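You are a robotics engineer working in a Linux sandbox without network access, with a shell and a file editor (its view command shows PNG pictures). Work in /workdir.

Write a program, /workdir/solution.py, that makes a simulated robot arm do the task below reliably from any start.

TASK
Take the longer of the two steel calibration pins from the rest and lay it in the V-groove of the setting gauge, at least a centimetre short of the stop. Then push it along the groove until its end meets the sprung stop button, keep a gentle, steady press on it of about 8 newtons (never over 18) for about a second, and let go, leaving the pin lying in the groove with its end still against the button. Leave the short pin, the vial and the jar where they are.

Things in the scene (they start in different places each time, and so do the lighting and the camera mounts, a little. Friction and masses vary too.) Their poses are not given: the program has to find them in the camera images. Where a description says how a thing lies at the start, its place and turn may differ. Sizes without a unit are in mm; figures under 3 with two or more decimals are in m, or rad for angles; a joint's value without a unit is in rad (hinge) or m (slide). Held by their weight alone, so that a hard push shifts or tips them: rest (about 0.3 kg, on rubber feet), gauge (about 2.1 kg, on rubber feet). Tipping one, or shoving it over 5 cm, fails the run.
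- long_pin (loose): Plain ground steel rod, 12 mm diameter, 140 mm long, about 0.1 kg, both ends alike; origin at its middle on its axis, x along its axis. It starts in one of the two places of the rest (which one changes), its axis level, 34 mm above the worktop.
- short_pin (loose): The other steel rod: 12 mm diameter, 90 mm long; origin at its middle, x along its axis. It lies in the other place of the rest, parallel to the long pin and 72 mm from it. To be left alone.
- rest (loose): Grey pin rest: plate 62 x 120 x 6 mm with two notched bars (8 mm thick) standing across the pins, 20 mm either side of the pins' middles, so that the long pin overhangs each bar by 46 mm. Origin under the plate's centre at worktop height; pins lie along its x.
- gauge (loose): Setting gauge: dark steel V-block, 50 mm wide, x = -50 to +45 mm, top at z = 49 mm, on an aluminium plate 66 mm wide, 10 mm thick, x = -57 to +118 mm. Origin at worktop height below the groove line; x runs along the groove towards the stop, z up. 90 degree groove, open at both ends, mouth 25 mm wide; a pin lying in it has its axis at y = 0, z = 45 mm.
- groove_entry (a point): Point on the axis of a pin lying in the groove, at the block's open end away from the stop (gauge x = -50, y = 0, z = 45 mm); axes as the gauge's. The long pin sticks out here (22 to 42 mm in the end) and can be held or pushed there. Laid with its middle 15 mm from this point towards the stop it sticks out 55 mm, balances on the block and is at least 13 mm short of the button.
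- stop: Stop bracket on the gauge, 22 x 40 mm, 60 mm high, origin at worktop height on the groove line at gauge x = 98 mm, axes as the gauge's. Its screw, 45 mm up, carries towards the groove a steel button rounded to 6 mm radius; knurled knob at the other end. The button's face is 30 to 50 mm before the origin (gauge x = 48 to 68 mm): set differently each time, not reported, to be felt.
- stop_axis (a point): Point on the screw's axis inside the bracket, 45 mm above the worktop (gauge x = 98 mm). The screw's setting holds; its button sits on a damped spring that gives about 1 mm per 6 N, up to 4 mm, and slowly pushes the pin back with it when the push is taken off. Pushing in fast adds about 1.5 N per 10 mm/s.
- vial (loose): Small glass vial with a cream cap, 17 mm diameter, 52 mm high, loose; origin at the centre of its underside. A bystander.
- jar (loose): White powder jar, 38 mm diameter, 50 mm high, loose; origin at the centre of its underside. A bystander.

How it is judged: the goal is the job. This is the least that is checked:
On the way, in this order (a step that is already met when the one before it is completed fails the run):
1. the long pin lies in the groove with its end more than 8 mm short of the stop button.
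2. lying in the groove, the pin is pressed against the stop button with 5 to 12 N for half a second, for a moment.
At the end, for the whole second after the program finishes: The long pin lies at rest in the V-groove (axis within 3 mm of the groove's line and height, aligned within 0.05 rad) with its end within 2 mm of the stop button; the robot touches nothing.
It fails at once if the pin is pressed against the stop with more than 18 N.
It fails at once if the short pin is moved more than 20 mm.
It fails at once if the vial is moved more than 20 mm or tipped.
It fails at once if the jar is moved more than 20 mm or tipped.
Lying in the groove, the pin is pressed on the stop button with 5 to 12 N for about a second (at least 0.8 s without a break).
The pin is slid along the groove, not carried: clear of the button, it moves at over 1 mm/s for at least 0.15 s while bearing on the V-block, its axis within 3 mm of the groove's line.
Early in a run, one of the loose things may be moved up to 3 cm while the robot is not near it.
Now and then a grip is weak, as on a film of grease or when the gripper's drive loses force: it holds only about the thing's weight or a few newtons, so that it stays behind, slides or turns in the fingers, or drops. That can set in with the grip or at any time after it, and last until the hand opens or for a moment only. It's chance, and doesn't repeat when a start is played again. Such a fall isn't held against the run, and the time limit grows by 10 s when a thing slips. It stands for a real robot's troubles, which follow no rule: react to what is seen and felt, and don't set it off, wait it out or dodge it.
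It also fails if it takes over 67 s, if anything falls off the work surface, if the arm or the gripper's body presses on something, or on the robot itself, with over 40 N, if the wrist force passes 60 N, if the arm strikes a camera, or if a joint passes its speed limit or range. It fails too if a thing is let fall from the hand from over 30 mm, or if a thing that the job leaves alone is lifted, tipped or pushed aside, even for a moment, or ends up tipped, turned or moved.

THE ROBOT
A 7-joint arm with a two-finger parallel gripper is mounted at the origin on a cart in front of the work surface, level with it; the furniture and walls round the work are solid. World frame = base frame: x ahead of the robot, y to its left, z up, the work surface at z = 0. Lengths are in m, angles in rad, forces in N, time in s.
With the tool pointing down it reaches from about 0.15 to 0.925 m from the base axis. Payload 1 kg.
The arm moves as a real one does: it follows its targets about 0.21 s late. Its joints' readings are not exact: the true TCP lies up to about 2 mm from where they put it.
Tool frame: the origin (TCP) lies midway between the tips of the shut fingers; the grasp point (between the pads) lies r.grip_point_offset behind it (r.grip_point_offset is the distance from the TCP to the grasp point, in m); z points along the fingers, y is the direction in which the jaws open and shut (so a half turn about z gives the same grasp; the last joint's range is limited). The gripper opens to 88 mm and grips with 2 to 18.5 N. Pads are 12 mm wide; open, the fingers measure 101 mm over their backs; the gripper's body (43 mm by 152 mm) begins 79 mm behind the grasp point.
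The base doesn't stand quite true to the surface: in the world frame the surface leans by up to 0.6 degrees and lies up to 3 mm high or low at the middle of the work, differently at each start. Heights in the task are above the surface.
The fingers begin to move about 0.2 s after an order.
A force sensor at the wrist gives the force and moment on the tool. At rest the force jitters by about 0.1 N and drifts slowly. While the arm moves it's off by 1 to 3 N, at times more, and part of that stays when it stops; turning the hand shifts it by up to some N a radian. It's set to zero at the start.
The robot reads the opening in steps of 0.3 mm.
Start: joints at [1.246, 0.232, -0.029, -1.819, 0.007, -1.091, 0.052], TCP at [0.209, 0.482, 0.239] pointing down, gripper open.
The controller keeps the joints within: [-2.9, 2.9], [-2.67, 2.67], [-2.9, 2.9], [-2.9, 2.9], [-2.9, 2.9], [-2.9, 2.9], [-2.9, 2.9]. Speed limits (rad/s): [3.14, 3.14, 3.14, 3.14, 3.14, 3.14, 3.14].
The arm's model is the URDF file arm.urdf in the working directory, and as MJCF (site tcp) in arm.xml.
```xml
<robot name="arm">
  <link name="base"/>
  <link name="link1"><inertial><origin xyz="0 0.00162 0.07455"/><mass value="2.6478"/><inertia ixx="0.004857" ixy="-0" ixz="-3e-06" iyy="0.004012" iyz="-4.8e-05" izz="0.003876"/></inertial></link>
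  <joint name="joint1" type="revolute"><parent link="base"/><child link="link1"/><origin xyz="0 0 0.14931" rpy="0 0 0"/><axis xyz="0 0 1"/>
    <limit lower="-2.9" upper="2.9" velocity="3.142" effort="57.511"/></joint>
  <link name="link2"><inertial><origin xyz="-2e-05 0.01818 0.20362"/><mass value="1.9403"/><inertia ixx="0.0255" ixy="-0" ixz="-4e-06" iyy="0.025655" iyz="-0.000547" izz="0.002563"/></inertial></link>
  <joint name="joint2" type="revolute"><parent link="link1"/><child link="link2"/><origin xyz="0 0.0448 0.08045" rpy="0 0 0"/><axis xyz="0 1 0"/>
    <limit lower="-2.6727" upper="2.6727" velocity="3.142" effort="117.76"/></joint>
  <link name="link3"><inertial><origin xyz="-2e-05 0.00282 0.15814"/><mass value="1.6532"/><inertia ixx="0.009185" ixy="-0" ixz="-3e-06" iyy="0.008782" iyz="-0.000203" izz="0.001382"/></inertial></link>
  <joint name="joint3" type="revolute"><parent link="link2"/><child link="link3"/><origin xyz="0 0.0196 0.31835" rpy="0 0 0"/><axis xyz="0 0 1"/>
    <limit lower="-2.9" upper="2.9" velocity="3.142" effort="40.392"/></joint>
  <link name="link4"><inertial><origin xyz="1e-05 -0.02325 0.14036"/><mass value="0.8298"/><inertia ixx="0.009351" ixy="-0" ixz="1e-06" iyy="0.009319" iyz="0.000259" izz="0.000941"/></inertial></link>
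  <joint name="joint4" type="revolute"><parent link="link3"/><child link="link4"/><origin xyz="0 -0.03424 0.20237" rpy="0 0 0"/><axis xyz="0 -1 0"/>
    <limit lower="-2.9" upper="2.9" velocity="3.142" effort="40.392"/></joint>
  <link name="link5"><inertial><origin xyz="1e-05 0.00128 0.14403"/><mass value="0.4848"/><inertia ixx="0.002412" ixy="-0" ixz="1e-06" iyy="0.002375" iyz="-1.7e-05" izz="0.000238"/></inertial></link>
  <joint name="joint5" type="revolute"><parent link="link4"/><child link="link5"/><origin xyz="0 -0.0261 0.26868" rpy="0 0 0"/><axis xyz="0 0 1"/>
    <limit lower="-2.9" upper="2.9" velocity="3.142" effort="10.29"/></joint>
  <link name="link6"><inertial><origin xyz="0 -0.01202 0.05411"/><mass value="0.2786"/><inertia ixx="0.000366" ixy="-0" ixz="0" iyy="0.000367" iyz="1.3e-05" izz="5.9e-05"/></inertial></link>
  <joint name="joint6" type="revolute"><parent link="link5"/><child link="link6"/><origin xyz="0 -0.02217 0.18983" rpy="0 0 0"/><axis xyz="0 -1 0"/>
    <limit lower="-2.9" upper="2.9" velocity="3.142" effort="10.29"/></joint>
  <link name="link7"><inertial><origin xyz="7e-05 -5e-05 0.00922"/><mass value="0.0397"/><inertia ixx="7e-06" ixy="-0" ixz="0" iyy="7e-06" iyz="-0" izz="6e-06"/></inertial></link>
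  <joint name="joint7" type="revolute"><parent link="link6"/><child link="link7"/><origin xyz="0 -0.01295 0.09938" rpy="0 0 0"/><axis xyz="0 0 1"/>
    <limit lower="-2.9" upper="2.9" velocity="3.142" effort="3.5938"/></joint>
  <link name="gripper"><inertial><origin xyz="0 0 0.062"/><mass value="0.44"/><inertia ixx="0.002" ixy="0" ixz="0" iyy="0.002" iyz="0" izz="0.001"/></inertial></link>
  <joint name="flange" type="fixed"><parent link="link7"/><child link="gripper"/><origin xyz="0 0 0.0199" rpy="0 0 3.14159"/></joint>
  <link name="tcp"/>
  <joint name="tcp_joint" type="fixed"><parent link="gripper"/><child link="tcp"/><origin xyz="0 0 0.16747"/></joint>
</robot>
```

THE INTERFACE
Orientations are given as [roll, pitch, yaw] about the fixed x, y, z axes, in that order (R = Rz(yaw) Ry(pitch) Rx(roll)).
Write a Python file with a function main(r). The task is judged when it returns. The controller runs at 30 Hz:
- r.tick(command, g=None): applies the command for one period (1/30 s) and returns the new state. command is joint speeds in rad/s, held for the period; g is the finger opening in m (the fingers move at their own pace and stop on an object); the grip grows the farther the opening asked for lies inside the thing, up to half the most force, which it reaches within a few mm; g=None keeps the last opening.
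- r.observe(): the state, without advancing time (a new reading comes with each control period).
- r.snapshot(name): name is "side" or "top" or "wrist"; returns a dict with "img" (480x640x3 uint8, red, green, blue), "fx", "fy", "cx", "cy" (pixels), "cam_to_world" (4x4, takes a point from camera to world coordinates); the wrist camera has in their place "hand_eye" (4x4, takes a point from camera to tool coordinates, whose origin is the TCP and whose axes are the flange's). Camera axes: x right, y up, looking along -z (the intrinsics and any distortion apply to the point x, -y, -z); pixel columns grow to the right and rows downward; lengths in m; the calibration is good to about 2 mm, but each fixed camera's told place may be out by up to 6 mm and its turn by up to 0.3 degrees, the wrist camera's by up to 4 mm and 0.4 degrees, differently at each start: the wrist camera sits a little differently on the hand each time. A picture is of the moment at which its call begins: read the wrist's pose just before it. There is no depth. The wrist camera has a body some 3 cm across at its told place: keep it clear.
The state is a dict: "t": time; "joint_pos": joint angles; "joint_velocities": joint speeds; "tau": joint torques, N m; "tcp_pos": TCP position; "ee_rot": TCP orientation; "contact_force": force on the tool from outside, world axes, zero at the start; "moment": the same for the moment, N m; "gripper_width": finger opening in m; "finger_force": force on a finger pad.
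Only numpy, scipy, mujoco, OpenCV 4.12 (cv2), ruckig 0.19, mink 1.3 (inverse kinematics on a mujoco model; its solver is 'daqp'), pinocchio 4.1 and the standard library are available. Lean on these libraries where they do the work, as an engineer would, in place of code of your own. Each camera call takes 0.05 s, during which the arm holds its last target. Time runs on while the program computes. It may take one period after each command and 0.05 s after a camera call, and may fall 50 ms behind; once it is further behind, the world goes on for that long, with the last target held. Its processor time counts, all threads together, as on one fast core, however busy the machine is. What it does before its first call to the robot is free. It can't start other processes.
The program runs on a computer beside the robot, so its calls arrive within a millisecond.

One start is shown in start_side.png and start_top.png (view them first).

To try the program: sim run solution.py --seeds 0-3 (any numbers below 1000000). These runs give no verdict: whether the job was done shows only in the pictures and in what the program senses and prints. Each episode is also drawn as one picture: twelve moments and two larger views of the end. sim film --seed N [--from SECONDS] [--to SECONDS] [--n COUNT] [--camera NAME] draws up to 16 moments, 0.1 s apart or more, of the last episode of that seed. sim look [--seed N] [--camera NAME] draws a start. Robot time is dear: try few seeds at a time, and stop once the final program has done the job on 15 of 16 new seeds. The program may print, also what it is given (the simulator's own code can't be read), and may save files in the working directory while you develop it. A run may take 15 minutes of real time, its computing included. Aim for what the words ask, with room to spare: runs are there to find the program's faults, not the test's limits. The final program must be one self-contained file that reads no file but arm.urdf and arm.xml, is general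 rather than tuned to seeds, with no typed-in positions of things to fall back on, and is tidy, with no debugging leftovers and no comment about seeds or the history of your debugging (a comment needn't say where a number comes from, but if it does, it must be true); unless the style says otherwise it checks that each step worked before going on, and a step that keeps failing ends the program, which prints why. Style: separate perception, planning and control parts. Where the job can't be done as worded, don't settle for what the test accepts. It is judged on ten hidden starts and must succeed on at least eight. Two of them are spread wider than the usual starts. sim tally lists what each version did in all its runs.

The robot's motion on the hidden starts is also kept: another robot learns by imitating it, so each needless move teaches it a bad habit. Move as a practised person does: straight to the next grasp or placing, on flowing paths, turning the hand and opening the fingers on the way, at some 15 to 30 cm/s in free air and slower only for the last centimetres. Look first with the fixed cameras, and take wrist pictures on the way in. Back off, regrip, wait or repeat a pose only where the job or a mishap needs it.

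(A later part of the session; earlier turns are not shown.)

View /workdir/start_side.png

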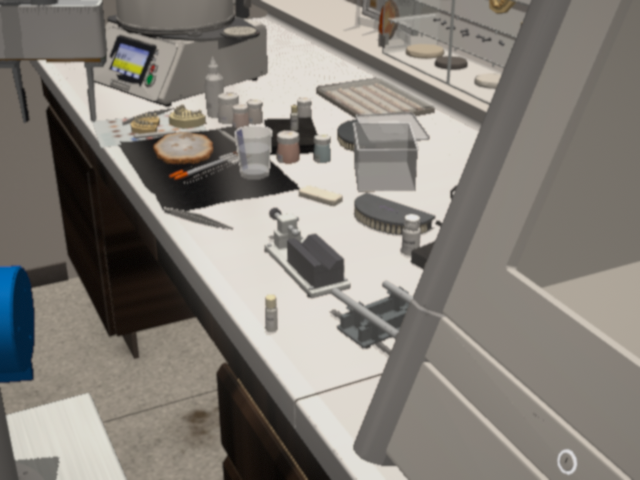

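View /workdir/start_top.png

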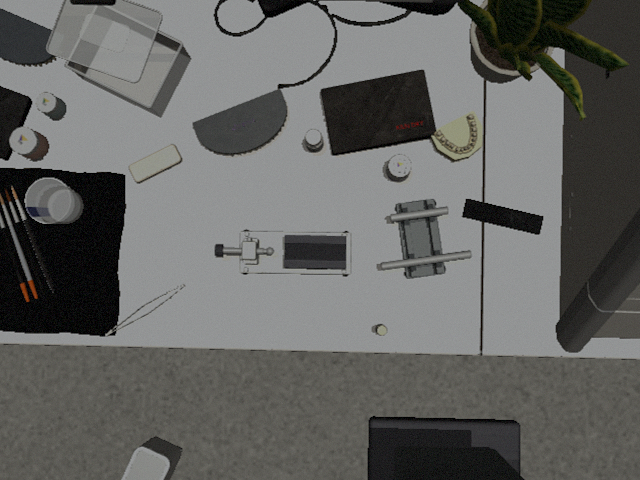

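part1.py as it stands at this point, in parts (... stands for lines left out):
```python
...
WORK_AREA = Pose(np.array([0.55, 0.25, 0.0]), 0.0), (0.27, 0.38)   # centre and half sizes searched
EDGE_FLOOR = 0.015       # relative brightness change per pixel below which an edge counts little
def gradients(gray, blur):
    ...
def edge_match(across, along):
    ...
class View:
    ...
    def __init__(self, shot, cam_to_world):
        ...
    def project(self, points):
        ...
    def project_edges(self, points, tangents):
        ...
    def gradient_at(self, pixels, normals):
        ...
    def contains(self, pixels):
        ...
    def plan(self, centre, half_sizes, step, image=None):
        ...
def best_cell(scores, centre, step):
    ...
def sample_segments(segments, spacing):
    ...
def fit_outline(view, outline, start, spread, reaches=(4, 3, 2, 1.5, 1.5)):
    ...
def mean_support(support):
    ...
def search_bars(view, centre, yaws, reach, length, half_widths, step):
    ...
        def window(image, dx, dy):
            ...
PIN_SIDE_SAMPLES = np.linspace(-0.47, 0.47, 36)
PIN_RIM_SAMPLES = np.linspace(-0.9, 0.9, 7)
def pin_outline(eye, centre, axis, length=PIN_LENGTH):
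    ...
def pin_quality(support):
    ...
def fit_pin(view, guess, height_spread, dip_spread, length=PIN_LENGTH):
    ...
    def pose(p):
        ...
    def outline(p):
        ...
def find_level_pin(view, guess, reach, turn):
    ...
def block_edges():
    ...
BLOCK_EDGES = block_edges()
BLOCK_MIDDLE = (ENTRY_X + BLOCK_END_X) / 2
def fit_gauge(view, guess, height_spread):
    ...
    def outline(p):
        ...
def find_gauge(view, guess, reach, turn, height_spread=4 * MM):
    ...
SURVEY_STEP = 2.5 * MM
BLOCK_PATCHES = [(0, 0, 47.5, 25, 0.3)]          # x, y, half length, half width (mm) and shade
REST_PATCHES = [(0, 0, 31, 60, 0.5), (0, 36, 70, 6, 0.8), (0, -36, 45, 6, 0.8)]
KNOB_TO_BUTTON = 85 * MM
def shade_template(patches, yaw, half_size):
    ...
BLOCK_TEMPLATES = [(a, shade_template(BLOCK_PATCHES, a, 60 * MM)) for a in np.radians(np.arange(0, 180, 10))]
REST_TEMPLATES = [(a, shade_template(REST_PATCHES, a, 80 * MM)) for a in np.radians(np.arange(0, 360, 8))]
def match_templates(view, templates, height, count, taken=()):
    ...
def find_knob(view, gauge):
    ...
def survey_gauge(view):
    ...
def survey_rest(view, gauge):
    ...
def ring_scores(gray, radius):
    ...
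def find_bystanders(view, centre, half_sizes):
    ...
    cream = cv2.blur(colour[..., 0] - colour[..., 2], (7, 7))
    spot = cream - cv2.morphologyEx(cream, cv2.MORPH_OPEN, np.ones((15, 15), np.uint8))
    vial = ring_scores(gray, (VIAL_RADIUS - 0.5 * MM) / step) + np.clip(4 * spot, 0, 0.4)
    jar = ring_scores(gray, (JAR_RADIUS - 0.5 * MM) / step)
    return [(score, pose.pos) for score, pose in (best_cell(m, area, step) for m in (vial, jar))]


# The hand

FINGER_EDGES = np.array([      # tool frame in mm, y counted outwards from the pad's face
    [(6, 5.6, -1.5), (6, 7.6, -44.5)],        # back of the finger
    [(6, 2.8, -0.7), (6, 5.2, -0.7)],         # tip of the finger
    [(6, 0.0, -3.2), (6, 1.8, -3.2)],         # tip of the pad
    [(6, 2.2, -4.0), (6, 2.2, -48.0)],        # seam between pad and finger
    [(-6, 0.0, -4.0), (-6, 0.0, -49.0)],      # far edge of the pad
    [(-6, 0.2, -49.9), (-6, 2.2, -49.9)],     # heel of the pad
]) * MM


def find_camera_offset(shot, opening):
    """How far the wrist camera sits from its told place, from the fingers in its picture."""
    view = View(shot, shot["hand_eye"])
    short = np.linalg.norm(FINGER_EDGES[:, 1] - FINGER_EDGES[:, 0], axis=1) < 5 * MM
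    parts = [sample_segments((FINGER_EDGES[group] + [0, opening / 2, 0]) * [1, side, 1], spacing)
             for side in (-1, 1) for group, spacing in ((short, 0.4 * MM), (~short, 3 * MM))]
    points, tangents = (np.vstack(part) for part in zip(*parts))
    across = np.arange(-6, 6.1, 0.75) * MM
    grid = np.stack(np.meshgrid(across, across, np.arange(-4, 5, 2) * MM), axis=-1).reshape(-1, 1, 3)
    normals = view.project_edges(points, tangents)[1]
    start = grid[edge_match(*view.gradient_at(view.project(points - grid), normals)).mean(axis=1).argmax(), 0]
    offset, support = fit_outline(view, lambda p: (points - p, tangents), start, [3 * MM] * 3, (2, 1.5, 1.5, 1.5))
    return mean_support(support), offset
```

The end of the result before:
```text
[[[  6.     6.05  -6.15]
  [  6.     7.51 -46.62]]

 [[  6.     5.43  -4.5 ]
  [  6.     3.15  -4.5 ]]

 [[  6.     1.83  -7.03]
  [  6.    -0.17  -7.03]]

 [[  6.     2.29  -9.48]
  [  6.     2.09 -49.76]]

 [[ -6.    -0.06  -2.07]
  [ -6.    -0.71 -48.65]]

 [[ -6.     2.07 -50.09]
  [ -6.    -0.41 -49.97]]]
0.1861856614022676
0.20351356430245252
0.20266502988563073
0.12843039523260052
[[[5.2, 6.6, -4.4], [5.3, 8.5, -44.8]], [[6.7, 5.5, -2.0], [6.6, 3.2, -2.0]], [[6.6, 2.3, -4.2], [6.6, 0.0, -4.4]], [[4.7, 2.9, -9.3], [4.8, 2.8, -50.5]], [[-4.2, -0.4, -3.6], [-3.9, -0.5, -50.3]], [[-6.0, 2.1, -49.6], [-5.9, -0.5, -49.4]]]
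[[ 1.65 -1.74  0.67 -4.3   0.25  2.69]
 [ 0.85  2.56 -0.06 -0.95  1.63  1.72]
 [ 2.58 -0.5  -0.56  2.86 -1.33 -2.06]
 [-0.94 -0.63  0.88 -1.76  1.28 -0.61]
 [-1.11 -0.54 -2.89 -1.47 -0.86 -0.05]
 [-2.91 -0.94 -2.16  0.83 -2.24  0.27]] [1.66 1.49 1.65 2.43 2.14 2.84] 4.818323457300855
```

```bash
cd /workdir; python3 - <<'E'
s=open('part1.py').read()
i=s.index('# The hand')
s=s[:i]+'''# The hand

FINGER_EDGES = np.array([      # fitted to wrist pictures; tool frame, y outwards from the pad's face
    [(5.2, 6.6, -4.4), (5.3, 8.5, -44.8)],        # back of the finger
    [(6.7, 5.5, -2.0), (6.6, 3.2, -2.0)],         # tip of the finger
    [(6.6, 2.3, -4.2), (6.6, 0.0, -4.4)],         # tip of the pad
    [(4.7, 2.9, -9.3), (4.8, 2.8, -50.5)],        # seam between pad and finger
    [(-4.2, -0.4, -3.6), (-3.9, -0.5, -50.3)],    # far edge of the pad
    [(-6.0, 2.1, -49.6), (-5.9, -0.5, -49.4)],    # heel of the pad
]) * MM


def calibrate_wrist_camera(shot, opening):
    """The wrist camera's true place on the hand, from the open fingers: quality and hand-eye matrix."""
    view = View(shot, shot["hand_eye"])
    short = np.linalg.norm(FINGER_EDGES[:, 1] - FINGER_EDGES[:, 0], axis=1) < 5 * MM
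    parts = [sample_segments((FINGER_EDGES[group] + [0, opening / 2, 0]) * [1, side, 1], spacing)
             for side in (-1, 1) for group, spacing in ((short, 0.4 * MM), (~short, 3 * MM))]
    points, tangents = (np.vstack(part) for part in zip(*parts))

    def outline(p):
        turn = Rotation.from_rotvec(p[3:]).as_matrix()
        return view.eye + (points - view.eye - p[:3]) @ turn, tangents @ turn

    across = np.arange(-6, 6.1, 0.75) * MM
    grid = np.stack(np.meshgrid(across, across, np.arange(-4, 5, 2) * MM), axis=-1).reshape(-1, 1, 3)
    normals = view.project_edges(points, tangents)[1]
    start = grid[edge_match(*view.gradient_at(view.project(points - grid), normals)).mean(axis=1).argmax(), 0]
    p, support = fit_outline(view, outline, [*start, 0, 0, 0], [3 * MM] * 3 + [0.004] * 3, (3, 2, 1.5, 1.5, 1.5))
    hand_eye = np.array(shot["hand_eye"], float)
    hand_eye[:3, 3] += p[:3]
    hand_eye[:3, :3] = Rotation.from_rotvec(p[3:]).as_matrix() @ hand_eye[:3, :3]
    return mean_support(support), hand_eye


@dataclass(frozen=True)
class Hold:
    """How the pin sits in the hand."""
    reach: float         # from the pads to the pin's middle, along the pin
    depth: float         # from the fingertips up to the pin's axis
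    dip: float = 0.0

    def pin(self, hand):
        pads = Pose(hand.point(z=self.depth), hand.yaw, self.dip)
        return replace(pads, pos=pads.pos + self.reach * pads.axis)

    def hand(self, pin):
        """The hand's pose that goes with a pin pose."""
        return Pose(pin.pos - self.reach * pin.axis - self.depth * UP, pin.yaw)


def find_held_pin(view, hand, expected):
    """The pin between the pads, however it has turned or slid there: quality and hold."""
    def fit(guess):
        def outline(p):
            pin = Hold(*p[:3]).pin(hand.shifted(y=p[3])) if p[4] == 0 else Hold(*p[:3]).pin(Pose(hand.point(y=p[3]), hand.yaw + p[4]))
            return pin_outline(view.eye, pin.pos, pin.axis)

        p, support = fit_outline(view, outline, [guess.reach, guess.depth, guess.dip, 0, 0], [3 * MM, 1 * MM, 0.05, 0.5 * MM, 0.01])
        return pin_quality(support), Hold(*p[:3])
    return fit(expected)


'''
open('part1.py','w').write(s)
E
cat > part3.py <<'E'
# ---------------------------------------------------------------------------------------------
# Control
# ---------------------------------------------------------------------------------------------

PERIOD = 1 / 30
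POINTING_DOWN = np.diag([1.0, -1.0, -1.0])
MAX_ACCELERATION, MAX_JERK = 0.8, 8.0
MAX_TURN_SPEED, MAX_TURN_ACCELERATION, MAX_TURN_JERK = 1.3, 4.0, 40.0
MAX_JOINT_SPEED = 2.2


class Arm:
    """Moves the hand, pointing down, on smooth paths whose goal may change at any time."""

    def __init__(self, robot):
        model = mujoco.MjModel.from_xml_path("arm.xml")
        self.joints = mink.Configuration(model)
        self.hand_task = mink.FrameTask("tcp", "site", position_cost=1.0, orientation_cost=0.3)
        self.posture_task = mink.PostureTask(model, cost=1e-3)
        speeds = {model.joint(i).name: MAX_JOINT_SPEED for i in range(model.njnt)}
        self.limits = [mink.ConfigurationLimit(model, min_distance_from_limits=0.05), mink.VelocityLimit(model, speeds)]
        self.generator = ruckig.Ruckig(4, PERIOD)
        self.motion, self.sample = ruckig.InputParameter(4), ruckig.OutputParameter(4)
        self.motion.max_acceleration = [MAX_ACCELERATION] * 3 + [MAX_TURN_ACCELERATION]
        self.motion.max_jerk = [MAX_JERK] * 3 + [MAX_TURN_JERK]

        self.robot, self.state = robot, robot.observe()
        self.joints.update(self.state["joint_pos"])
        self.posture_task.set_target(self.state["joint_pos"])
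        self.motion.current_position = [*self.hand.pos, self.hand.yaw]
        self.opening = None
        self.go(self.hand, 0.1)

    @property
    def hand(self):
        """Where the hand is."""
        return Pose(np.array(self.state["tcp_pos"]), self.state["ee_rot"][2])

    @property
    def command(self):
        """Where the hand has been told to be; the arm follows a little later."""
        return Pose(np.array(self.motion.current_position[:3]), self.motion.current_position[3])

    @property
    def force(self):
        return np.array(self.state["contact_force"])

    @property
    def time(self):
        return self.state["t"]

    def go(self, goal, speed, rise_speed=None):
        """Head for a goal on a straight line or, given rise_speed, with the height at its own pace."""
        here = self.command
        way = np.abs(goal.pos - here.pos) * [1, 1, rise_speed is None]
        shares = np.maximum(way / (np.linalg.norm(way) + 1e-9), 0.3)
        together = ruckig.Synchronization.Time
        self.motion.per_dof_synchronization = [together, together, ruckig.Synchronization.No if rise_speed else together, together]
        self.motion.max_velocity = [*(speed * shares[:2]), rise_speed or speed * shares[2], MAX_TURN_SPEED]
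        self.motion.target_position = [*goal.pos, here.yaw + wrap(goal.yaw - here.yaw)]
        self.goal, self.sent = goal, False

    def step(self):
        """Advance by one control period."""
        self.sent = self.generator.update(self.motion, self.sample) == ruckig.Result.Finished
        self.sample.pass_to_input(self.motion)
        target = self.command
        rotation = mink.SO3.from_matrix(rot_z(target.yaw) @ POINTING_DOWN)
        self.hand_task.set_target(mink.SE3.from_rotation_and_translation(rotation, target.pos))
        speeds = mink.solve_ik(self.joints, [self.hand_task, self.posture_task], PERIOD, "daqp", 1e-6, limits=self.limits)
        self.joints.integrate_inplace(speeds, PERIOD)
        self.state = self.robot.tick(speeds, self.opening)

    def run(self, until, timeout=6.0):
        """Step until a condition holds; returns whether it did in time."""
        end = self.time + timeout
        while not until():
            if self.time > end:
                return False
            self.step()
        return True

    def wait(self, duration):
        self.run(lambda: False, duration)

    def left(self, pose=None):
        """Distance from the hand, or another pose, to the goal."""
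        return np.linalg.norm((pose or self.hand).pos - self.goal.pos)

    def tool_matrix(self):
        self.state = self.robot.observe()
        tool = np.eye(4)
        tool[:3, :3] = Rotation.from_euler("xyz", self.state["ee_rot"]).as_matrix()
        tool[:3, 3] = self.state["tcp_pos"]
        return tool


E
cat > log.py <<'E'
import pickle as _pk
class _R:
    def __init__(s,r): s.r=r; s.L=[]; s.S=[]; s.grip_point_offset=r.grip_point_offset
    def tick(s,c,g=None):
        o=s.r.tick(c,g); s.L.append(dict(o,g=g,cmd=list(_A[0].motion.current_position))); return o
    def observe(s): return s.r.observe()
    def snapshot(s,n):
        o=s.r.observe(); x=s.r.snapshot(n); s.S.append(dict(x,name=n,st=o)); return x
_A=[];_init=Arm.__init__
def _i(self,r): _A.append(self); _init(self,r)
Arm.__init__=_i
_main=main
def main(r):
    import os
    R=_R(r)
    try: _main(R)
    finally:
        import cv2 as c
        g=c.resize(c.cvtColor([x for x in R.S if x['name']=='top'][0]['img'],c.COLOR_RGB2GRAY),(80,60),interpolation=c.INTER_AREA)
        k=len(os.listdir('runs'))
        f='runs/%03d_%d.pkl'%(k,int(g.sum())%1000); print('log',f); _pk.dump((R.S,R.L),open(f,'wb'))
E
mkdir -p runs
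cat > exp.py <<'E'
def main(r):
    np.set_printoptions(precision=2,suppress=True)
    a=Arm(r); q,he=calibrate_wrist_camera(r.snapshot('wrist'),a.state['gripper_width']); print('cal',q,he[:3,3]*1e3)
    def top(): s=r.snapshot('top'); return View(s,s['cam_to_world'])
    def wrist(): T=a.tool_matrix(); return View(r.snapshot('wrist'),T@he)
    def P(n,q,p): print('%.2f'%a.time,n,'%.2f'%q,p.pos*1e3,'%.4f'%p.yaw)
    v=top(); _,g=survey_gauge(v); _,rest=survey_rest(v,g); pin=rest.shifted(0,REST_PIN_Y,REST_PIN_Z)
    if np.cos(pin.yaw-g.yaw)<0: pin=pin.reversed()
    pin0=pin;P('top',0,pin)
    hold=Hold(.056,.009); a.opening=.03
    a.go(hold.hand(pin).shifted(z=.04),.28,.085)
    a.run(lambda:np.linalg.norm((a.hand.pos-a.goal.pos)[:2])<.03)
    q,pin=find_level_pin(wrist(),pin,(.04,.04),.15);P('pin',q,pin);a.go(hold.hand(pin).shifted(z=.03),.15,.085)
    a.run(lambda:a.left()<.02)
    q,pin=find_level_pin(wrist(),pin,(.04,.04),.15);P('pin',q,pin);a.go(hold.hand(pin),.1,.085)
    a.run(lambda:a.left()<.004); a.opening=0
    v=top(); q,g=find_gauge(v,g,.04,.2,1e-4); P('gtop',q,g); b=find_knob(v,g)[1]; print('button',b)
    g=replace(g,pos=g.pos+pin.pos-pin0.pos)
    a.wait(.6)
    def held():
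        q,h=find_held_pin(wrist(),a.hand,hold); print('%.2f held %.2f %.1f %.1f %.3f'%(a.time,q,h.reach*1e3,h.depth*1e3,h.dip)); return h
    held()
    a.go(a.goal.shifted(z=.045),.15); a.run(lambda:a.left()<.02); held()
    lay=lambda z: hold.hand(g.shifted(b-.015-.07,0,GROOVE_Z+z))
    a.go(lay(.033),.22,.1); a.run(lambda:a.left()<.03)
    v=wrist(); q,g=find_gauge(v,g,.035,.15);P('g',q,g); a.go(lay(.015),.1,.06); a.run(lambda:a.left()<.01); held()
    v=wrist(); q,g=find_gauge(v,g,.01,.03);P('g',q,g); a.go(lay(.004),.06); a.run(lambda:a.sent)
    a.go(lay(-.002),.008); a.run(lambda:a.sent); a.wait(.5); held()
    a.go(lay(-.0005),.008); a.wait(.5)
    u=g.axis; f0=a.force@u; a.go(a.goal.shifted(.02),.005); a.run(lambda:a.force@u-f0<-9 or a.sent); a.go(a.command,.01); a.wait(1.5); held()
    a.go(a.goal.shifted(-.003),.005); a.wait(1); a.opening=.03; a.wait(.8); held()
    a.go(a.goal.shifted(z=.07),.15); a.wait(1.2); wrist();top()
E
cat part0.py part1.py part3.py exp.py log.py > try.py; sim run try.py --seeds 2-3
cat > show.py <<'E'
import sys,pickle,cv2,numpy as np,glob
f=glob.glob('runs/%s*'%sys.argv[1])[0];S,L=pickle.load(open(f,'rb'))
np.set_printoptions(precision=2,suppress=True,linewidth=220,floatmode='fixed')
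if len(sys.argv)>2:
  t0,t1,k=map(float,sys.argv[2:5])
  for l in [l for l in L if t0<=l['t']<=t1][::int(k)]:
    y=l['ee_rot'][2];R=np.array([[np.cos(y),np.sin(y),0],[-np.sin(y),np.cos(y),0],[0,0,1]])
    print('%.2f'%l['t'],l['tcp_pos']*1e3,'lag',R@(l['cmd'][:3]-l['tcp_pos'])*1e3,'F',R@l['contact_force'],'M',R@l['moment']*100,'w%.1f f%.1f'%(l['gripper_width']*1e3,l['finger_force']))
I=[cv2.putText(s['img'][...,::-1].copy(),'%d %.2f'%(i,s['st']['t']),(5,30),0,1,(0,0,255),2) for i,s in enumerate(S)][2:]
while len(I)%4: I.append(I[0]*0)
M=np.vstack([np.hstack(I[i:i+4]) for i in range(0,len(I),4)]);cv2.imwrite('m.png',cv2.resize(M,None,fx=.7,fy=.7,interpolation=cv2.INTER_AREA))
E
python3 show.py 000 2.5 20 3
```

View /workdir/m.png

```text
seed 2: ran (18.6 s, 0.08 s of it while the program computed)
  peaks (forces smoothed over 0.04 s; joint_speed as a share of its limit): {'wrist_N': 8.42, 'joint_speed': 0.25}
  printed:
    cal 0.6901559401332904 [  84.57   -7.45 -147.09]
    0.00 top 0.00 [486.46 150.5   34.  ] 1.5769
    2.38 pin 0.60 [483.43 148.45  30.89] 1.5902
    2.53 pin 0.68 [482.97 148.9   31.56] 1.5854
    3.35 gtop 0.80 [508.73 358.99   0.01] 1.3269
    button 0.060499999999999984
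    3.97 held 0.53 56.7 8.6 0.061
    4.55 held 0.49 56.6 8.8 0.076
    5.73 g 0.65 [502.72 359.93   1.72] 1.3171
    6.18 held 0.48 56.3 8.7 -0.004
    6.23 g 0.62 [502.42 359.97   2.95] 1.3219
    8.02 held 0.64 56.6 8.1 0.096
    14.13 held 0.62 56.4 7.9 0.104
    15.98 held 0.47 56.0 8.2 0.078
    log runs/001_529.pkl
seed 3: ran (18.57 s, 0.06 s of it while the program computed)
  peaks (forces smoothed over 0.04 s; joint_speed as a share of its limit): {'wrist_N': 2.79, 'joint_speed': 0.25}
  printed:
    cal 0.6791235094780517 [  81.17   -7.25 -147.15]
    0.00 top 0.00 [504.12 129.56  34.  ] 1.5195
    2.36 pin 0.82 [502.79 135.24  31.85] 1.5096
    2.48 pin 0.66 [502.36 124.99  31.12] 1.5102
    3.33 gtop 0.76 [583.63 315.66   0.  ] 1.6197
    button 0.049499999999999975
    3.94 held 0.57 57.3 9.0 0.040
    4.53 held 0.34 56.0 8.7 0.020
    5.64 g 0.65 [583.45 321.75  -0.93] 1.6137
    6.16 held 0.23 57.4 9.0 -0.023
    6.21 g 0.45 [583.23 323.86  -0.83] 1.6127
    7.99 held 0.22 56.0 9.3 -0.044
    14.11 held 0.25 55.6 9.3 -0.032
    15.96 held 0.21 56.0 9.2 -0.034
    log runs/000_940.pkl
seed 2 drawn, picture: /workdir/pics/film_5_2.png
seed 3 drawn, picture: /workdir/pics/film_5_3.png
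2 run
2.56 [497.29  76.09  68.06] lag [-1.11 -3.67 -3.37] F [ 0.03  0.43 -0.10] M [-0.03  1.02  0.43] w29.9 f0.0
2.66 [499.60  75.10  66.64] lag [-0.13 -0.99 -6.69] F [ 0.07  0.19 -0.41] M [0.26 0.26 0.90] w29.9 f0.0
2.76 [501.17  75.39  64.47] lag [ -1.67   0.81 -12.90] F [0.22 0.33 0.15] M [1.01 0.07 0.56] w29.9 f0.0
2.86 [502.53  75.33  59.59] lag [ -2.82   2.41 -16.52] F [-0.01  0.06  0.05] M [-0.43 -0.48  0.48] w29.9 f0.0
2.96 [501.77  74.32  51.95] lag [ -2.93   1.95 -17.38] F [-0.05  0.12 -0.32] M [ 0.44 -0.01  0.38] w29.9 f0.0
3.06 [501.01  73.00  43.57] lag [ -2.72   1.50 -17.25] F [-0.21  0.65 -0.21] M [ 0.33 -0.03 -0.20] w29.9 f0.0
3.16 [500.51  71.67  35.26] lag [ -2.50   1.31 -12.98] F [ 0.26  0.65 -0.49] M [-0.07  0.23  0.08] w29.9 f0.0
3.26 [499.87  70.43  28.55] lag [-1.39  0.82 -6.43] F [ 0.06  0.16 -0.30] M [ 0.14  0.29 -0.23] w29.9 f0.0
3.41 [499.71  69.39  24.26] lag [-0.34  0.72 -2.15] F [-0.02  0.40 -0.23] M [0.57 0.39 0.13] w29.9 f0.0
3.51 [499.88  69.21  23.51] lag [-0.17  0.90 -1.39] F [ 0.12  0.33 -0.07] M [ 0.23  0.43 -0.08] w29.9 f0.0
3.61 [499.91  69.21  23.18] lag [-0.17  0.93 -1.06] F [ 0.08  0.46 -0.19] M [ 0.19 -0.70 -0.08] w27.9 f0.0
3.71 [499.85  69.24  22.99] lag [-0.20  0.87 -0.87] F [ 0.31  0.14 -0.21] M [ 5.52 -0.73  0.32] w12.6 f0.4
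3.81 [499.54  69.22  22.83] lag [-0.16  0.56 -0.72] F [0.25 0.54 0.16] M [5.55 0.72 0.42] w11.4 f9.2
3.91 [499.57  69.20  22.79] lag [-0.15  0.60 -0.68] F [0.21 0.87 0.19] M [7.61 0.42 0.74] w11.4 f9.2
4.06 [499.62  69.20  22.74] lag [-0.15  0.64 -0.23] F [0.13 0.83 0.33] M [8.53 0.47 1.26] w11.4 f9.3
4.16 [499.62  69.19  22.74] lag [-0.14  0.64  5.15] F [0.08 0.89 0.34] M [8.51 0.29 0.51] w11.4 f9.3
4.26 [498.71  69.24  23.71] lag [-0.13 -0.27 16.85] F [-0.08 -0.42 -0.86] M [-9.35  2.56 -3.31] w11.4 f9.3
4.36 [498.06  69.39  30.33] lag [-0.25 -0.92 24.82] F [-0.40 -0.14 -1.45] M [-5.23  2.36 -2.33] w11.4 f9.3
4.46 [498.58  68.99  42.00] lag [ 0.12 -0.38 22.78] F [ 0.31  0.66 -0.88] M [0.68 0.59 0.47] w11.4 f9.2
4.61 [499.84  68.91  58.57] lag [0.18 0.83 8.46] F [ 0.44  0.27 -0.93] M [2.43 1.43 1.07] w11.4 f9.3
4.71 [499.94  69.21  63.85] lag [ 3.11 -1.96  2.29] F [ 0.43  0.27 -1.15] M [1.59 2.25 0.92] w11.4 f9.2
4.81 [500.74  70.43  65.90] lag [12.99 -9.35  0.23] F [ 0.10  0.82 -1.39] M [6.68 7.21 2.48] w11.4 f9.3
4.91 [505.24  74.76  67.22] lag [ 26.36 -13.85  -1.09] F [ 0.24  1.34 -1.41] M [14.21  7.77  4.92] w11.4 f9.3
5.01 [513.26  85.29  67.42] lag [ 34.82 -15.26  -1.29] F [-0.17  0.04 -1.13] M [-0.89  6.44 -0.86] w11.4 f9.2
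5.11 [522.45 101.45  67.30] lag [ 37.52 -16.00  -1.18] F [-0.87  0.11 -1.34] M [1.58 5.24 0.45] w11.4 f9.3
5.21 [531.59 119.66  67.02] lag [ 38.15 -16.90  -0.89] F [-0.59  0.77 -1.32] M [0.77 5.07 1.04] w11.4 f9.3
5.31 [540.94 138.40  66.89] lag [ 38.24 -17.59  -0.76] F [-0.34 -0.14 -1.49] M [1.01 4.95 0.61] w11.4 f9.2
5.41 [550.29 156.81  66.92] lag [ 38.56 -18.30  -0.80] F [-1.24  1.25  0.07] M [24.59 22.31 11.18] w11.6 f9.4
5.51 [558.98 175.75  66.50] lag [ 34.82 -19.58  -0.37] F [-0.56  1.85 -1.27] M [30.99  9.86 13.53] w11.6 f9.6
5.61 [568.22 193.73  66.34] lag [ 24.35 -17.58  -0.22] F [-0.21  1.47 -0.42] M [33.50  6.50 14.72] w11.9 f9.9
5.76 [579.34 210.93  65.95] lag [ 8.48 -7.36 -0.22] F [-1.03  2.43 -0.03] M [48.90 27.21 15.56] w12.6 f10.5
5.86 [583.36 215.18  65.89] lag [ 5.82 -3.50 -4.57] F [-1.64  2.64 -0.31] M [48.12 34.65 15.97] w12.9 f10.9
5.96 [585.49 217.41  64.63] lag [ 8.25 -1.78 -9.31] F [-1.98  2.48  0.11] M [46.60 39.30 15.64] w12.9 f11.0
6.06 [586.77 220.63  60.91] lag [  9.14  -0.84 -10.30] F [-2.23  2.65  0.28] M [41.25 37.07 14.65] w12.9 f11.0
6.16 [587.30 224.83  56.15] lag [ 5.49 -0.31 -6.08] F [-2.19  2.04 -0.18] M [36.59 35.24 12.75] w12.6 f11.0
6.36 [587.90 229.44  51.73] lag [ 1.41  0.55 -2.98] F [-1.64  1.80 -0.28] M [32.88 35.45 10.59] w12.1 f10.6
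6.46 [588.44 230.46  50.90] lag [ 1.13  1.19 -7.55] F [-1.21  1.02 -0.40] M [16.00 21.98  4.85] w11.9 f8.8
6.56 [588.95 231.95  48.56] lag [ 0.38  1.83 -9.15] F [-1.00  1.33 -0.15] M [18.66 21.76  6.39] w11.9 f8.6
6.66 [589.23 233.20  45.04] lag [-0.67  2.20 -5.92] F [-0.55  0.95 -0.63] M [12.74 21.85  6.08] w11.6 f8.1
6.76 [588.41 234.24  42.23] lag [-1.74  1.42 -3.87] F [-0.50  0.74 -0.44] M [13.07 17.56  5.26] w11.4 f7.9
6.86 [588.07 234.33  40.68] lag [-1.84  1.08 -3.12] F [-0.35  0.98 -0.65] M [10.79 12.96  4.12] w11.4 f7.6
6.96 [587.99 234.06  39.63] lag [-1.58  0.99 -2.87] F [-0.15  0.85 -0.49] M [9.46 8.51 4.62] w11.4 f7.6
7.06 [587.93 233.72  38.66] lag [-1.23  0.92 -2.70] F [-0.30  0.62 -0.44] M [8.14 6.39 3.68] w11.4 f7.5
7.16 [587.89 233.37  37.73] lag [-0.89  0.87 -2.57] F [-0.28  0.69 -0.61] M [7.69 5.26 3.76] w11.4 f7.4
7.26 [587.88 233.09  36.86] lag [-0.61  0.84 -2.50] F [-0.22  0.54 -0.72] M [6.29 4.88 3.11] w11.4 f7.4
7.36 [587.87 232.85  36.00] lag [-0.37  0.82 -2.44] F [-0.17  0.75 -0.77] M [6.65 5.50 3.32] w11.4 f7.4
7.46 [587.85 232.72  35.17] lag [-0.24  0.80 -2.00] F [-0.17  0.82 -0.67] M [5.68 5.68 2.35] w11.4 f7.4
7.56 [587.80 232.63  34.49] lag [-0.16  0.74 -1.32] F [-0.26  0.53 -0.70] M [5.91 6.03 2.94] w11.4 f7.4
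7.66 [587.79 232.62  34.15] lag [-0.15  0.73 -0.98] F [-0.28  0.58 -0.61] M [5.26 6.00 2.64] w11.4 f7.4
7.76 [587.79 232.61  34.03] lag [-0.14  0.73 -0.85] F [-0.24  0.58 -0.51] M [5.15 6.34 3.05] w11.4 f7.4
7.86 [587.79 232.62  33.98] lag [-0.15  0.73 -0.80] F [-0.21  0.61 -0.52] M [5.74 6.15 3.27] w11.4 f7.4
7.96 [587.78 232.62  33.95] lag [-0.15  0.72 -0.78] F [-0.33  0.54 -0.58] M [4.77 6.33 2.81] w11.4 f7.4
8.11 [587.76 232.63  33.92] lag [-0.15  0.70 -0.47] F [-0.28  0.44 -0.46] M [5.12 6.39 2.82] w11.4 f7.4
8.21 [587.75 232.63  33.92] lag [-0.15  0.69  0.33] F [-0.35  0.61 -0.64] M [5.12 6.60 3.07] w11.4 f7.4
8.31 [587.75 232.62  33.92] lag [-0.15  0.69  0.75] F [-0.22  0.56 -0.57] M [3.70 5.97 2.77] w11.4 f7.4
8.41 [587.45 232.54  33.92] lag [-0.08  0.39  0.75] F [-0.36  0.40 -0.63] M [3.68 5.19 2.61] w11.4 f7.3
8.51 [587.19 232.51  33.90] lag [-0.06  0.13  0.77] F [-0.35  0.55 -0.76] M [4.41 6.43 1.56] w11.1 f7.3
8.61 [587.09 232.54  34.04] lag [0.28 0.03 0.63] F [-0.16  0.51 -0.97] M [5.02 5.17 2.25] w10.8 f7.3
8.71 [587.07 232.58  34.38] lag [0.74 0.02 0.29] F [ 0.05  0.69 -0.97] M [8.11 2.52 2.54] w10.8 f7.2
8.81 [587.05 232.68  34.60] lag [ 1.14 -0.00  0.07] F [-0.33  0.58 -0.80] M [4.92 7.71 2.44] w10.8 f7.3
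8.91 [587.01 233.09  34.79] lag [ 1.23 -0.03 -0.12] F [-0.58  0.84 -0.86] M [ 7.87 13.61  2.65] w10.8 f7.4
9.01 [587.00 233.67  34.95] lag [ 1.15 -0.01 -0.28] F [-0.72  0.85 -0.87] M [12.14 16.17  2.71] w10.6 f7.5
9.11 [587.26 234.22  35.21] lag [ 1.11  0.27 -0.54] F [-0.58  0.83 -0.93] M [10.35 16.44  3.18] w10.3 f7.4
9.21 [587.48 234.89  35.49] lag [ 0.95  0.52 -0.82] F [-0.79  1.05 -0.61] M [10.33 16.74  3.26] w10.3 f7.3
9.31 [587.60 235.49  35.70] lag [ 0.85  0.66 -1.02] F [-0.90  1.15 -0.64] M [11.15 17.47  3.51] w10.1 f7.3
9.41 [587.66 236.07  35.87] lag [ 0.78  0.74 -1.20] F [-0.66  0.98 -0.82] M [ 9.61 16.10  2.84] w10.1 f7.2
9.51 [587.72 236.55  36.03] lag [ 0.80  0.82 -1.36] F [-0.78  0.73 -0.67] M [ 9.13 15.61  3.53] w9.8 f7.2
9.61 [587.75 237.01  36.18] lag [ 0.84  0.88 -1.50] F [-0.94  0.98 -0.69] M [ 8.83 17.86  2.17] w9.8 f7.2
9.71 [587.80 237.50  36.25] lag [ 0.86  0.95 -1.58] F [-0.96  0.93 -0.59] M [ 8.65 17.55  2.29] w9.8 f7.1
9.81 [587.75 237.96  35.99] lag [ 0.89  0.92 -1.32] F [-0.94  0.87 -0.61] M [ 8.64 18.84  3.05] w9.5 f7.1
9.91 [587.66 238.38  35.73] lag [ 0.97  0.85 -1.06] F [-0.91  0.79 -0.41] M [ 8.33 18.17  2.67] w9.5 f7.1
10.01 [587.59 238.80  35.57] lag [ 1.04  0.79 -0.89] F [-0.97  0.79 -0.59] M [ 8.29 17.76  2.57] w9.3 f7.1
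10.11 [587.54 239.23  35.47] lag [ 1.12  0.76 -0.80] F [-0.63  0.79 -0.79] M [ 8.99 17.58  2.87] w9.3 f7.0
10.21 [587.50 239.65  35.43] lag [ 1.20  0.74 -0.76] F [-0.94  0.82 -0.60] M [ 9.19 18.36  2.70] w9.3 f7.0
10.31 [587.49 240.12  35.42] lag [ 1.23  0.75 -0.74] F [-1.25  0.98 -0.64] M [ 9.07 21.18  3.23] w9.3 f7.1
10.41 [587.51 240.57  35.42] lag [ 1.28  0.78 -0.75] F [-1.11  0.82 -0.81] M [ 9.14 21.20  2.73] w9.0 f7.1
10.51 [587.51 241.07  35.42] lag [ 1.28  0.81 -0.75] F [-1.02  0.87 -0.56] M [ 7.31 19.83  2.72] w9.0 f7.0
10.61 [587.55 241.41  35.45] lag [ 1.43  0.86 -0.78] F [-1.17  0.74 -0.62] M [ 5.53 17.81  0.63] w5.4 f1.8
10.71 [588.01 242.60  35.85] lag [ 0.77  1.37 -1.17] F [ 0.11  0.28 -0.23] M [0.07 0.40 0.13] w0.8 f0.0
10.81 [587.97 243.28  35.83] lag [ 0.58  1.36 -1.16] F [ 0.21  0.47 -0.25] M [ 0.56 -0.35  1.03] w0.5 f0.0
10.91 [587.54 243.87  35.62] lag [ 0.48  0.95 -0.95] F [ 0.06  0.41 -0.07] M [0.36 0.26 1.07] w0.5 f0.0
11.01 [587.34 244.26  35.49] lag [ 0.58  0.77 -0.82] F [ 0.25  0.28 -0.23] M [ 0.06 -0.07  0.21] w0.5 f0.0
11.11 [587.33 244.69  35.48] lag [ 0.65  0.78 -0.81] F [ 0.08  0.45 -0.19] M [ 0.22 -0.50  0.35] w0.5 f0.0
11.21 [587.26 245.12  35.44] lag [ 0.71  0.73 -0.77] F [ 0.19  0.30 -0.19] M [ 0.52 -0.27  0.08] w0.5 f0.0
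11.31 [587.23 245.57  35.43] lag [ 0.77  0.71 -0.76] F [ 0.13  0.39 -0.41] M [0.84 0.48 0.41] w0.5 f0.0
11.41 [587.20 246.04  35.42] lag [ 0.80  0.70 -0.75] F [ 0.22  0.40 -0.28] M [0.45 0.29 0.63] w0.5 f0.0
11.51 [587.17 246.53  35.41] lag [ 0.81  0.69 -0.74] F [ 0.20  0.54 -0.39] M [0.87 0.18 0.20] w0.5 f0.0
11.61 [587.14 247.01  35.41] lag [ 0.82  0.69 -0.74] F [ 0.20  0.46 -0.28] M [-0.08  0.56  0.42] w0.5 f0.0
11.71 [587.11 247.52  35.41] lag [ 0.82  0.67 -0.73] F [ 0.34  0.57 -0.19] M [ 0.60 -0.08  0.15] w0.5 f0.0
11.81 [587.09 248.01  35.41] lag [ 0.82  0.67 -0.74] F [ 0.19  0.66 -0.50] M [0.63 0.52 0.24] w0.5 f0.0
11.91 [587.06 248.52  35.41] lag [ 0.82  0.67 -0.74] F [ 0.07  0.31 -0.37] M [0.59 0.09 0.43] w0.5 f0.0
12.01 [587.05 249.02  35.41] lag [ 0.82  0.67 -0.74] F [ 0.09  0.38 -0.39] M [1.20 0.04 0.62] w0.5 f0.0
12.11 [587.02 249.52  35.41] lag [ 0.82  0.67 -0.74] F [ 0.15  0.40 -0.13] M [ 0.40 -0.40  0.58] w0.5 f0.0
12.21 [587.00 250.01  35.41] lag [ 0.82  0.67 -0.73] F [ 0.23  0.55 -0.10] M [0.62 0.37 0.06] w0.5 f0.0
12.31 [586.98 250.51  35.41] lag [ 0.82  0.66 -0.73] F [ 0.13  0.38 -0.18] M [0.05 0.18 0.59] w0.5 f0.0
12.41 [586.96 251.01  35.40] lag [ 0.82  0.66 -0.73] F [-0.06  0.33 -0.15] M [0.70 0.18 0.92] w0.5 f0.0
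12.51 [586.94 251.51  35.41] lag [ 0.82  0.67 -0.74] F [ 0.23  0.62 -0.26] M [ 0.16  0.17 -0.02] w0.5 f0.0
12.61 [586.92 252.00  35.40] lag [ 0.45  0.67 -0.73] F [ 0.26  0.40 -0.38] M [ 0.61 -0.17  0.27] w0.5 f0.0
12.71 [586.90 252.38  35.40] lag [ 0.08  0.66 -0.73] F [ 0.18  0.45 -0.35] M [-0.46  0.52  0.67] w0.5 f0.0
12.81 [586.88 252.55  35.40] lag [-0.09  0.66 -0.73] F [ 0.16  0.47 -0.19] M [0.79 0.58 0.75] w0.5 f0.0
12.91 [586.89 252.59  35.40] lag [-0.13  0.67 -0.73] F [ 0.23  0.44 -0.27] M [0.84 0.22 0.15] w0.5 f0.0
13.01 [586.89 252.61  35.41] lag [-0.16  0.67 -0.74] F [ 0.12  0.46 -0.23] M [0.56 0.07 0.41] w0.5 f0.0
13.11 [586.89 252.62  35.41] lag [-0.17  0.67 -0.73] F [ 0.03  0.47 -0.31] M [ 0.61  0.45 -0.21] w0.5 f0.0
13.21 [586.89 252.63  35.42] lag [-0.17  0.67 -0.74] F [ 0.24  0.53 -0.15] M [ 0.59 -0.57  0.27] w0.5 f0.0
13.31 [586.89 252.63  35.41] lag [-0.17  0.67 -0.74] F [ 0.25  0.52 -0.24] M [ 0.51  0.51 -0.02] w0.5 f0.0
13.41 [586.90 252.63  35.42] lag [-0.17  0.68 -0.74] F [ 0.03  0.49 -0.34] M [ 0.48  0.46 -0.19] w0.5 f0.0
13.51 [586.89 252.63  35.41] lag [-0.17  0.67 -0.74] F [ 0.12  0.49 -0.24] M [0.47 0.53 0.24] w0.5 f0.0
13.61 [586.90 252.63  35.42] lag [-0.17  0.68 -0.74] F [ 0.22  0.51 -0.34] M [0.47 0.18 0.47] w0.5 f0.0
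13.71 [586.90 252.62  35.41] lag [-0.17  0.68 -0.74] F [ 0.09  0.48 -0.34] M [ 0.92 -0.07  0.93] w0.5 f0.0
13.81 [586.89 252.63  35.41] lag [-0.17  0.67 -0.74] F [ 0.07  0.58 -0.27] M [ 0.99 -0.05  0.53] w0.5 f0.0
13.91 [586.89 252.62  35.41] lag [-0.17  0.67 -0.74] F [ 0.20  0.46 -0.30] M [0.27 0.20 1.10] w0.5 f0.0
14.01 [586.89 252.61  35.40] lag [-0.16  0.67 -0.73] F [ 0.14  0.51 -0.29] M [ 0.76 -0.04  0.56] w0.5 f0.0
14.11 [586.90 252.63  35.41] lag [-0.17  0.68 -0.74] F [ 0.20  0.46 -0.37] M [0.61 0.21 0.35] w0.5 f0.0
14.26 [586.89 252.62  35.41] lag [-0.54  0.66 -0.73] F [ 0.16  0.55 -0.26] M [0.35 0.26 0.18] w0.5 f0.0
14.36 [586.89 252.63  35.40] lag [-1.05  0.66 -0.73] F [ 0.17  0.56 -0.22] M [1.01 0.04 0.18] w0.5 f0.0
14.46 [586.89 252.63  35.41] lag [-1.56  0.67 -0.74] F [ 0.13  0.50 -0.31] M [ 0.81 -0.35  0.14] w0.5 f0.0
14.56 [586.89 252.63  35.41] lag [-2.05  0.67 -0.73] F [ 0.18  0.48 -0.46] M [0.85 0.42 1.38] w0.5 f0.0
14.66 [586.93 252.53  35.41] lag [-2.45  0.72 -0.74] F [ 0.19  0.62 -0.31] M [ 0.85 -0.28  0.47] w0.5 f0.0
14.76 [587.24 252.03  35.38] lag [-2.43  1.00 -0.71] F [ 0.42  0.46 -0.25] M [ 0.08 -0.28  0.19] w0.5 f0.0
14.86 [587.06 251.13  35.05] lag [-1.67  0.78 -0.38] F [-0.12  0.45 -0.16] M [0.56 0.25 0.56] w0.5 f0.0
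14.96 [586.90 250.41  34.78] lag [-0.95  0.58 -0.11] F [ 0.35  0.43 -0.29] M [0.53 0.27 0.12] w0.5 f0.0
15.06 [586.84 250.04  34.71] lag [-0.59  0.51 -0.04] F [ 0.03  0.59 -0.18] M [ 0.15 -0.70  0.81] w0.5 f0.0
15.16 [586.90 249.92  34.99] lag [-0.46  0.57 -0.32] F [ 0.11  0.40 -0.04] M [0.53 0.22 0.06] w0.5 f0.0
15.26 [586.95 249.88  35.20] lag [-0.43  0.61 -0.53] F [ 0.15  0.49 -0.16] M [ 0.59 -0.19  0.14] w0.5 f0.0
15.36 [586.96 249.87  35.31] lag [-0.42  0.62 -0.64] F [ 0.15  0.47 -0.10] M [ 0.83 -0.01  0.50] w2.6 f0.0
15.46 [586.95 249.86  35.36] lag [-0.40  0.62 -0.69] F [ 0.21  0.42 -0.23] M [ 0.00 -0.14  0.29] w17.8 f0.0
15.56 [586.94 249.86  35.39] lag [-0.41  0.61 -0.71] F [ 0.15  0.31 -0.15] M [-0.01  0.04  0.40] w28.4 f0.0
15.66 [586.94 249.86  35.39] lag [-0.40  0.61 -0.72] F [ 0.01  0.37 -0.11] M [ 0.59 -0.16  0.57] w29.9 f0.0
15.76 [586.94 249.86  35.40] lag [-0.41  0.61 -0.73] F [ 0.09  0.33 -0.20] M [0.02 0.27 0.73] w29.9 f0.0
15.86 [586.94 249.85  35.40] lag [-0.40  0.60 -0.72] F [ 0.22  0.44 -0.29] M [ 0.46 -0.35  0.36] w29.9 f0.0
15.96 [586.93 249.86  35.40] lag [-0.41  0.59 -0.72] F [ 0.14  0.43 -0.27] M [ 0.45 -0.00  0.58] w29.9 f0.0
16.11 [586.94 249.86  35.40] lag [-0.40  0.60  0.60] F [ 0.11  0.45 -0.27] M [0.40 0.01 0.87] w29.9 f0.0
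16.21 [586.96 249.93  35.85] lag [-0.48  0.63  8.15] F [ 0.14  0.10 -0.25] M [-0.16 -1.19  0.60] w29.9 f0.0
16.31 [585.75 249.37  38.81] lag [ 0.04 -0.61 19.29] F [ 0.16  0.40 -0.32] M [ 1.54 -0.66 -0.06] w29.9 f0.0
16.41 [585.91 248.29  47.33] lag [ 1.12 -0.49 25.78] F [-0.14  1.29 -0.44] M [ 0.79  0.96 -0.28] w29.9 f0.0
16.51 [586.93 248.41  60.23] lag [ 1.04  0.53 27.83] F [-0.08  1.02 -0.15] M [0.69 0.68 0.72] w29.9 f0.0
16.61 [587.38 248.89  74.50] lag [ 0.58  1.01 25.50] F [0.15 0.51 0.36] M [ 0.04 -0.49 -0.00] w29.9 f0.0
16.71 [587.61 249.36  88.00] lag [ 0.12  1.25 16.46] F [-0.44  0.33  0.58] M [0.25 0.13 0.11] w29.9 f0.0
16.81 [587.67 249.69  97.63] lag [-0.20  1.32  7.04] F [ 0.29  0.49 -0.46] M [ 0.48 -0.32  0.39] w29.9 f0.0
16.91 [587.29 249.76 102.19] lag [-0.29  0.95  2.48] F [ 0.63  0.45 -0.06] M [ 0.59 -0.63  0.30] w29.9 f0.0
17.01 [586.87 249.69 103.80] lag [-0.24  0.52  0.87] F [ 0.27  0.35 -0.01] M [0.18 0.69 0.46] w29.9 f0.0
17.11 [586.72 249.63 104.45] lag [-0.18  0.37  0.23] F [ 0.27  0.12 -0.10] M [0.89 0.67 0.06] w29.9 f0.0
```

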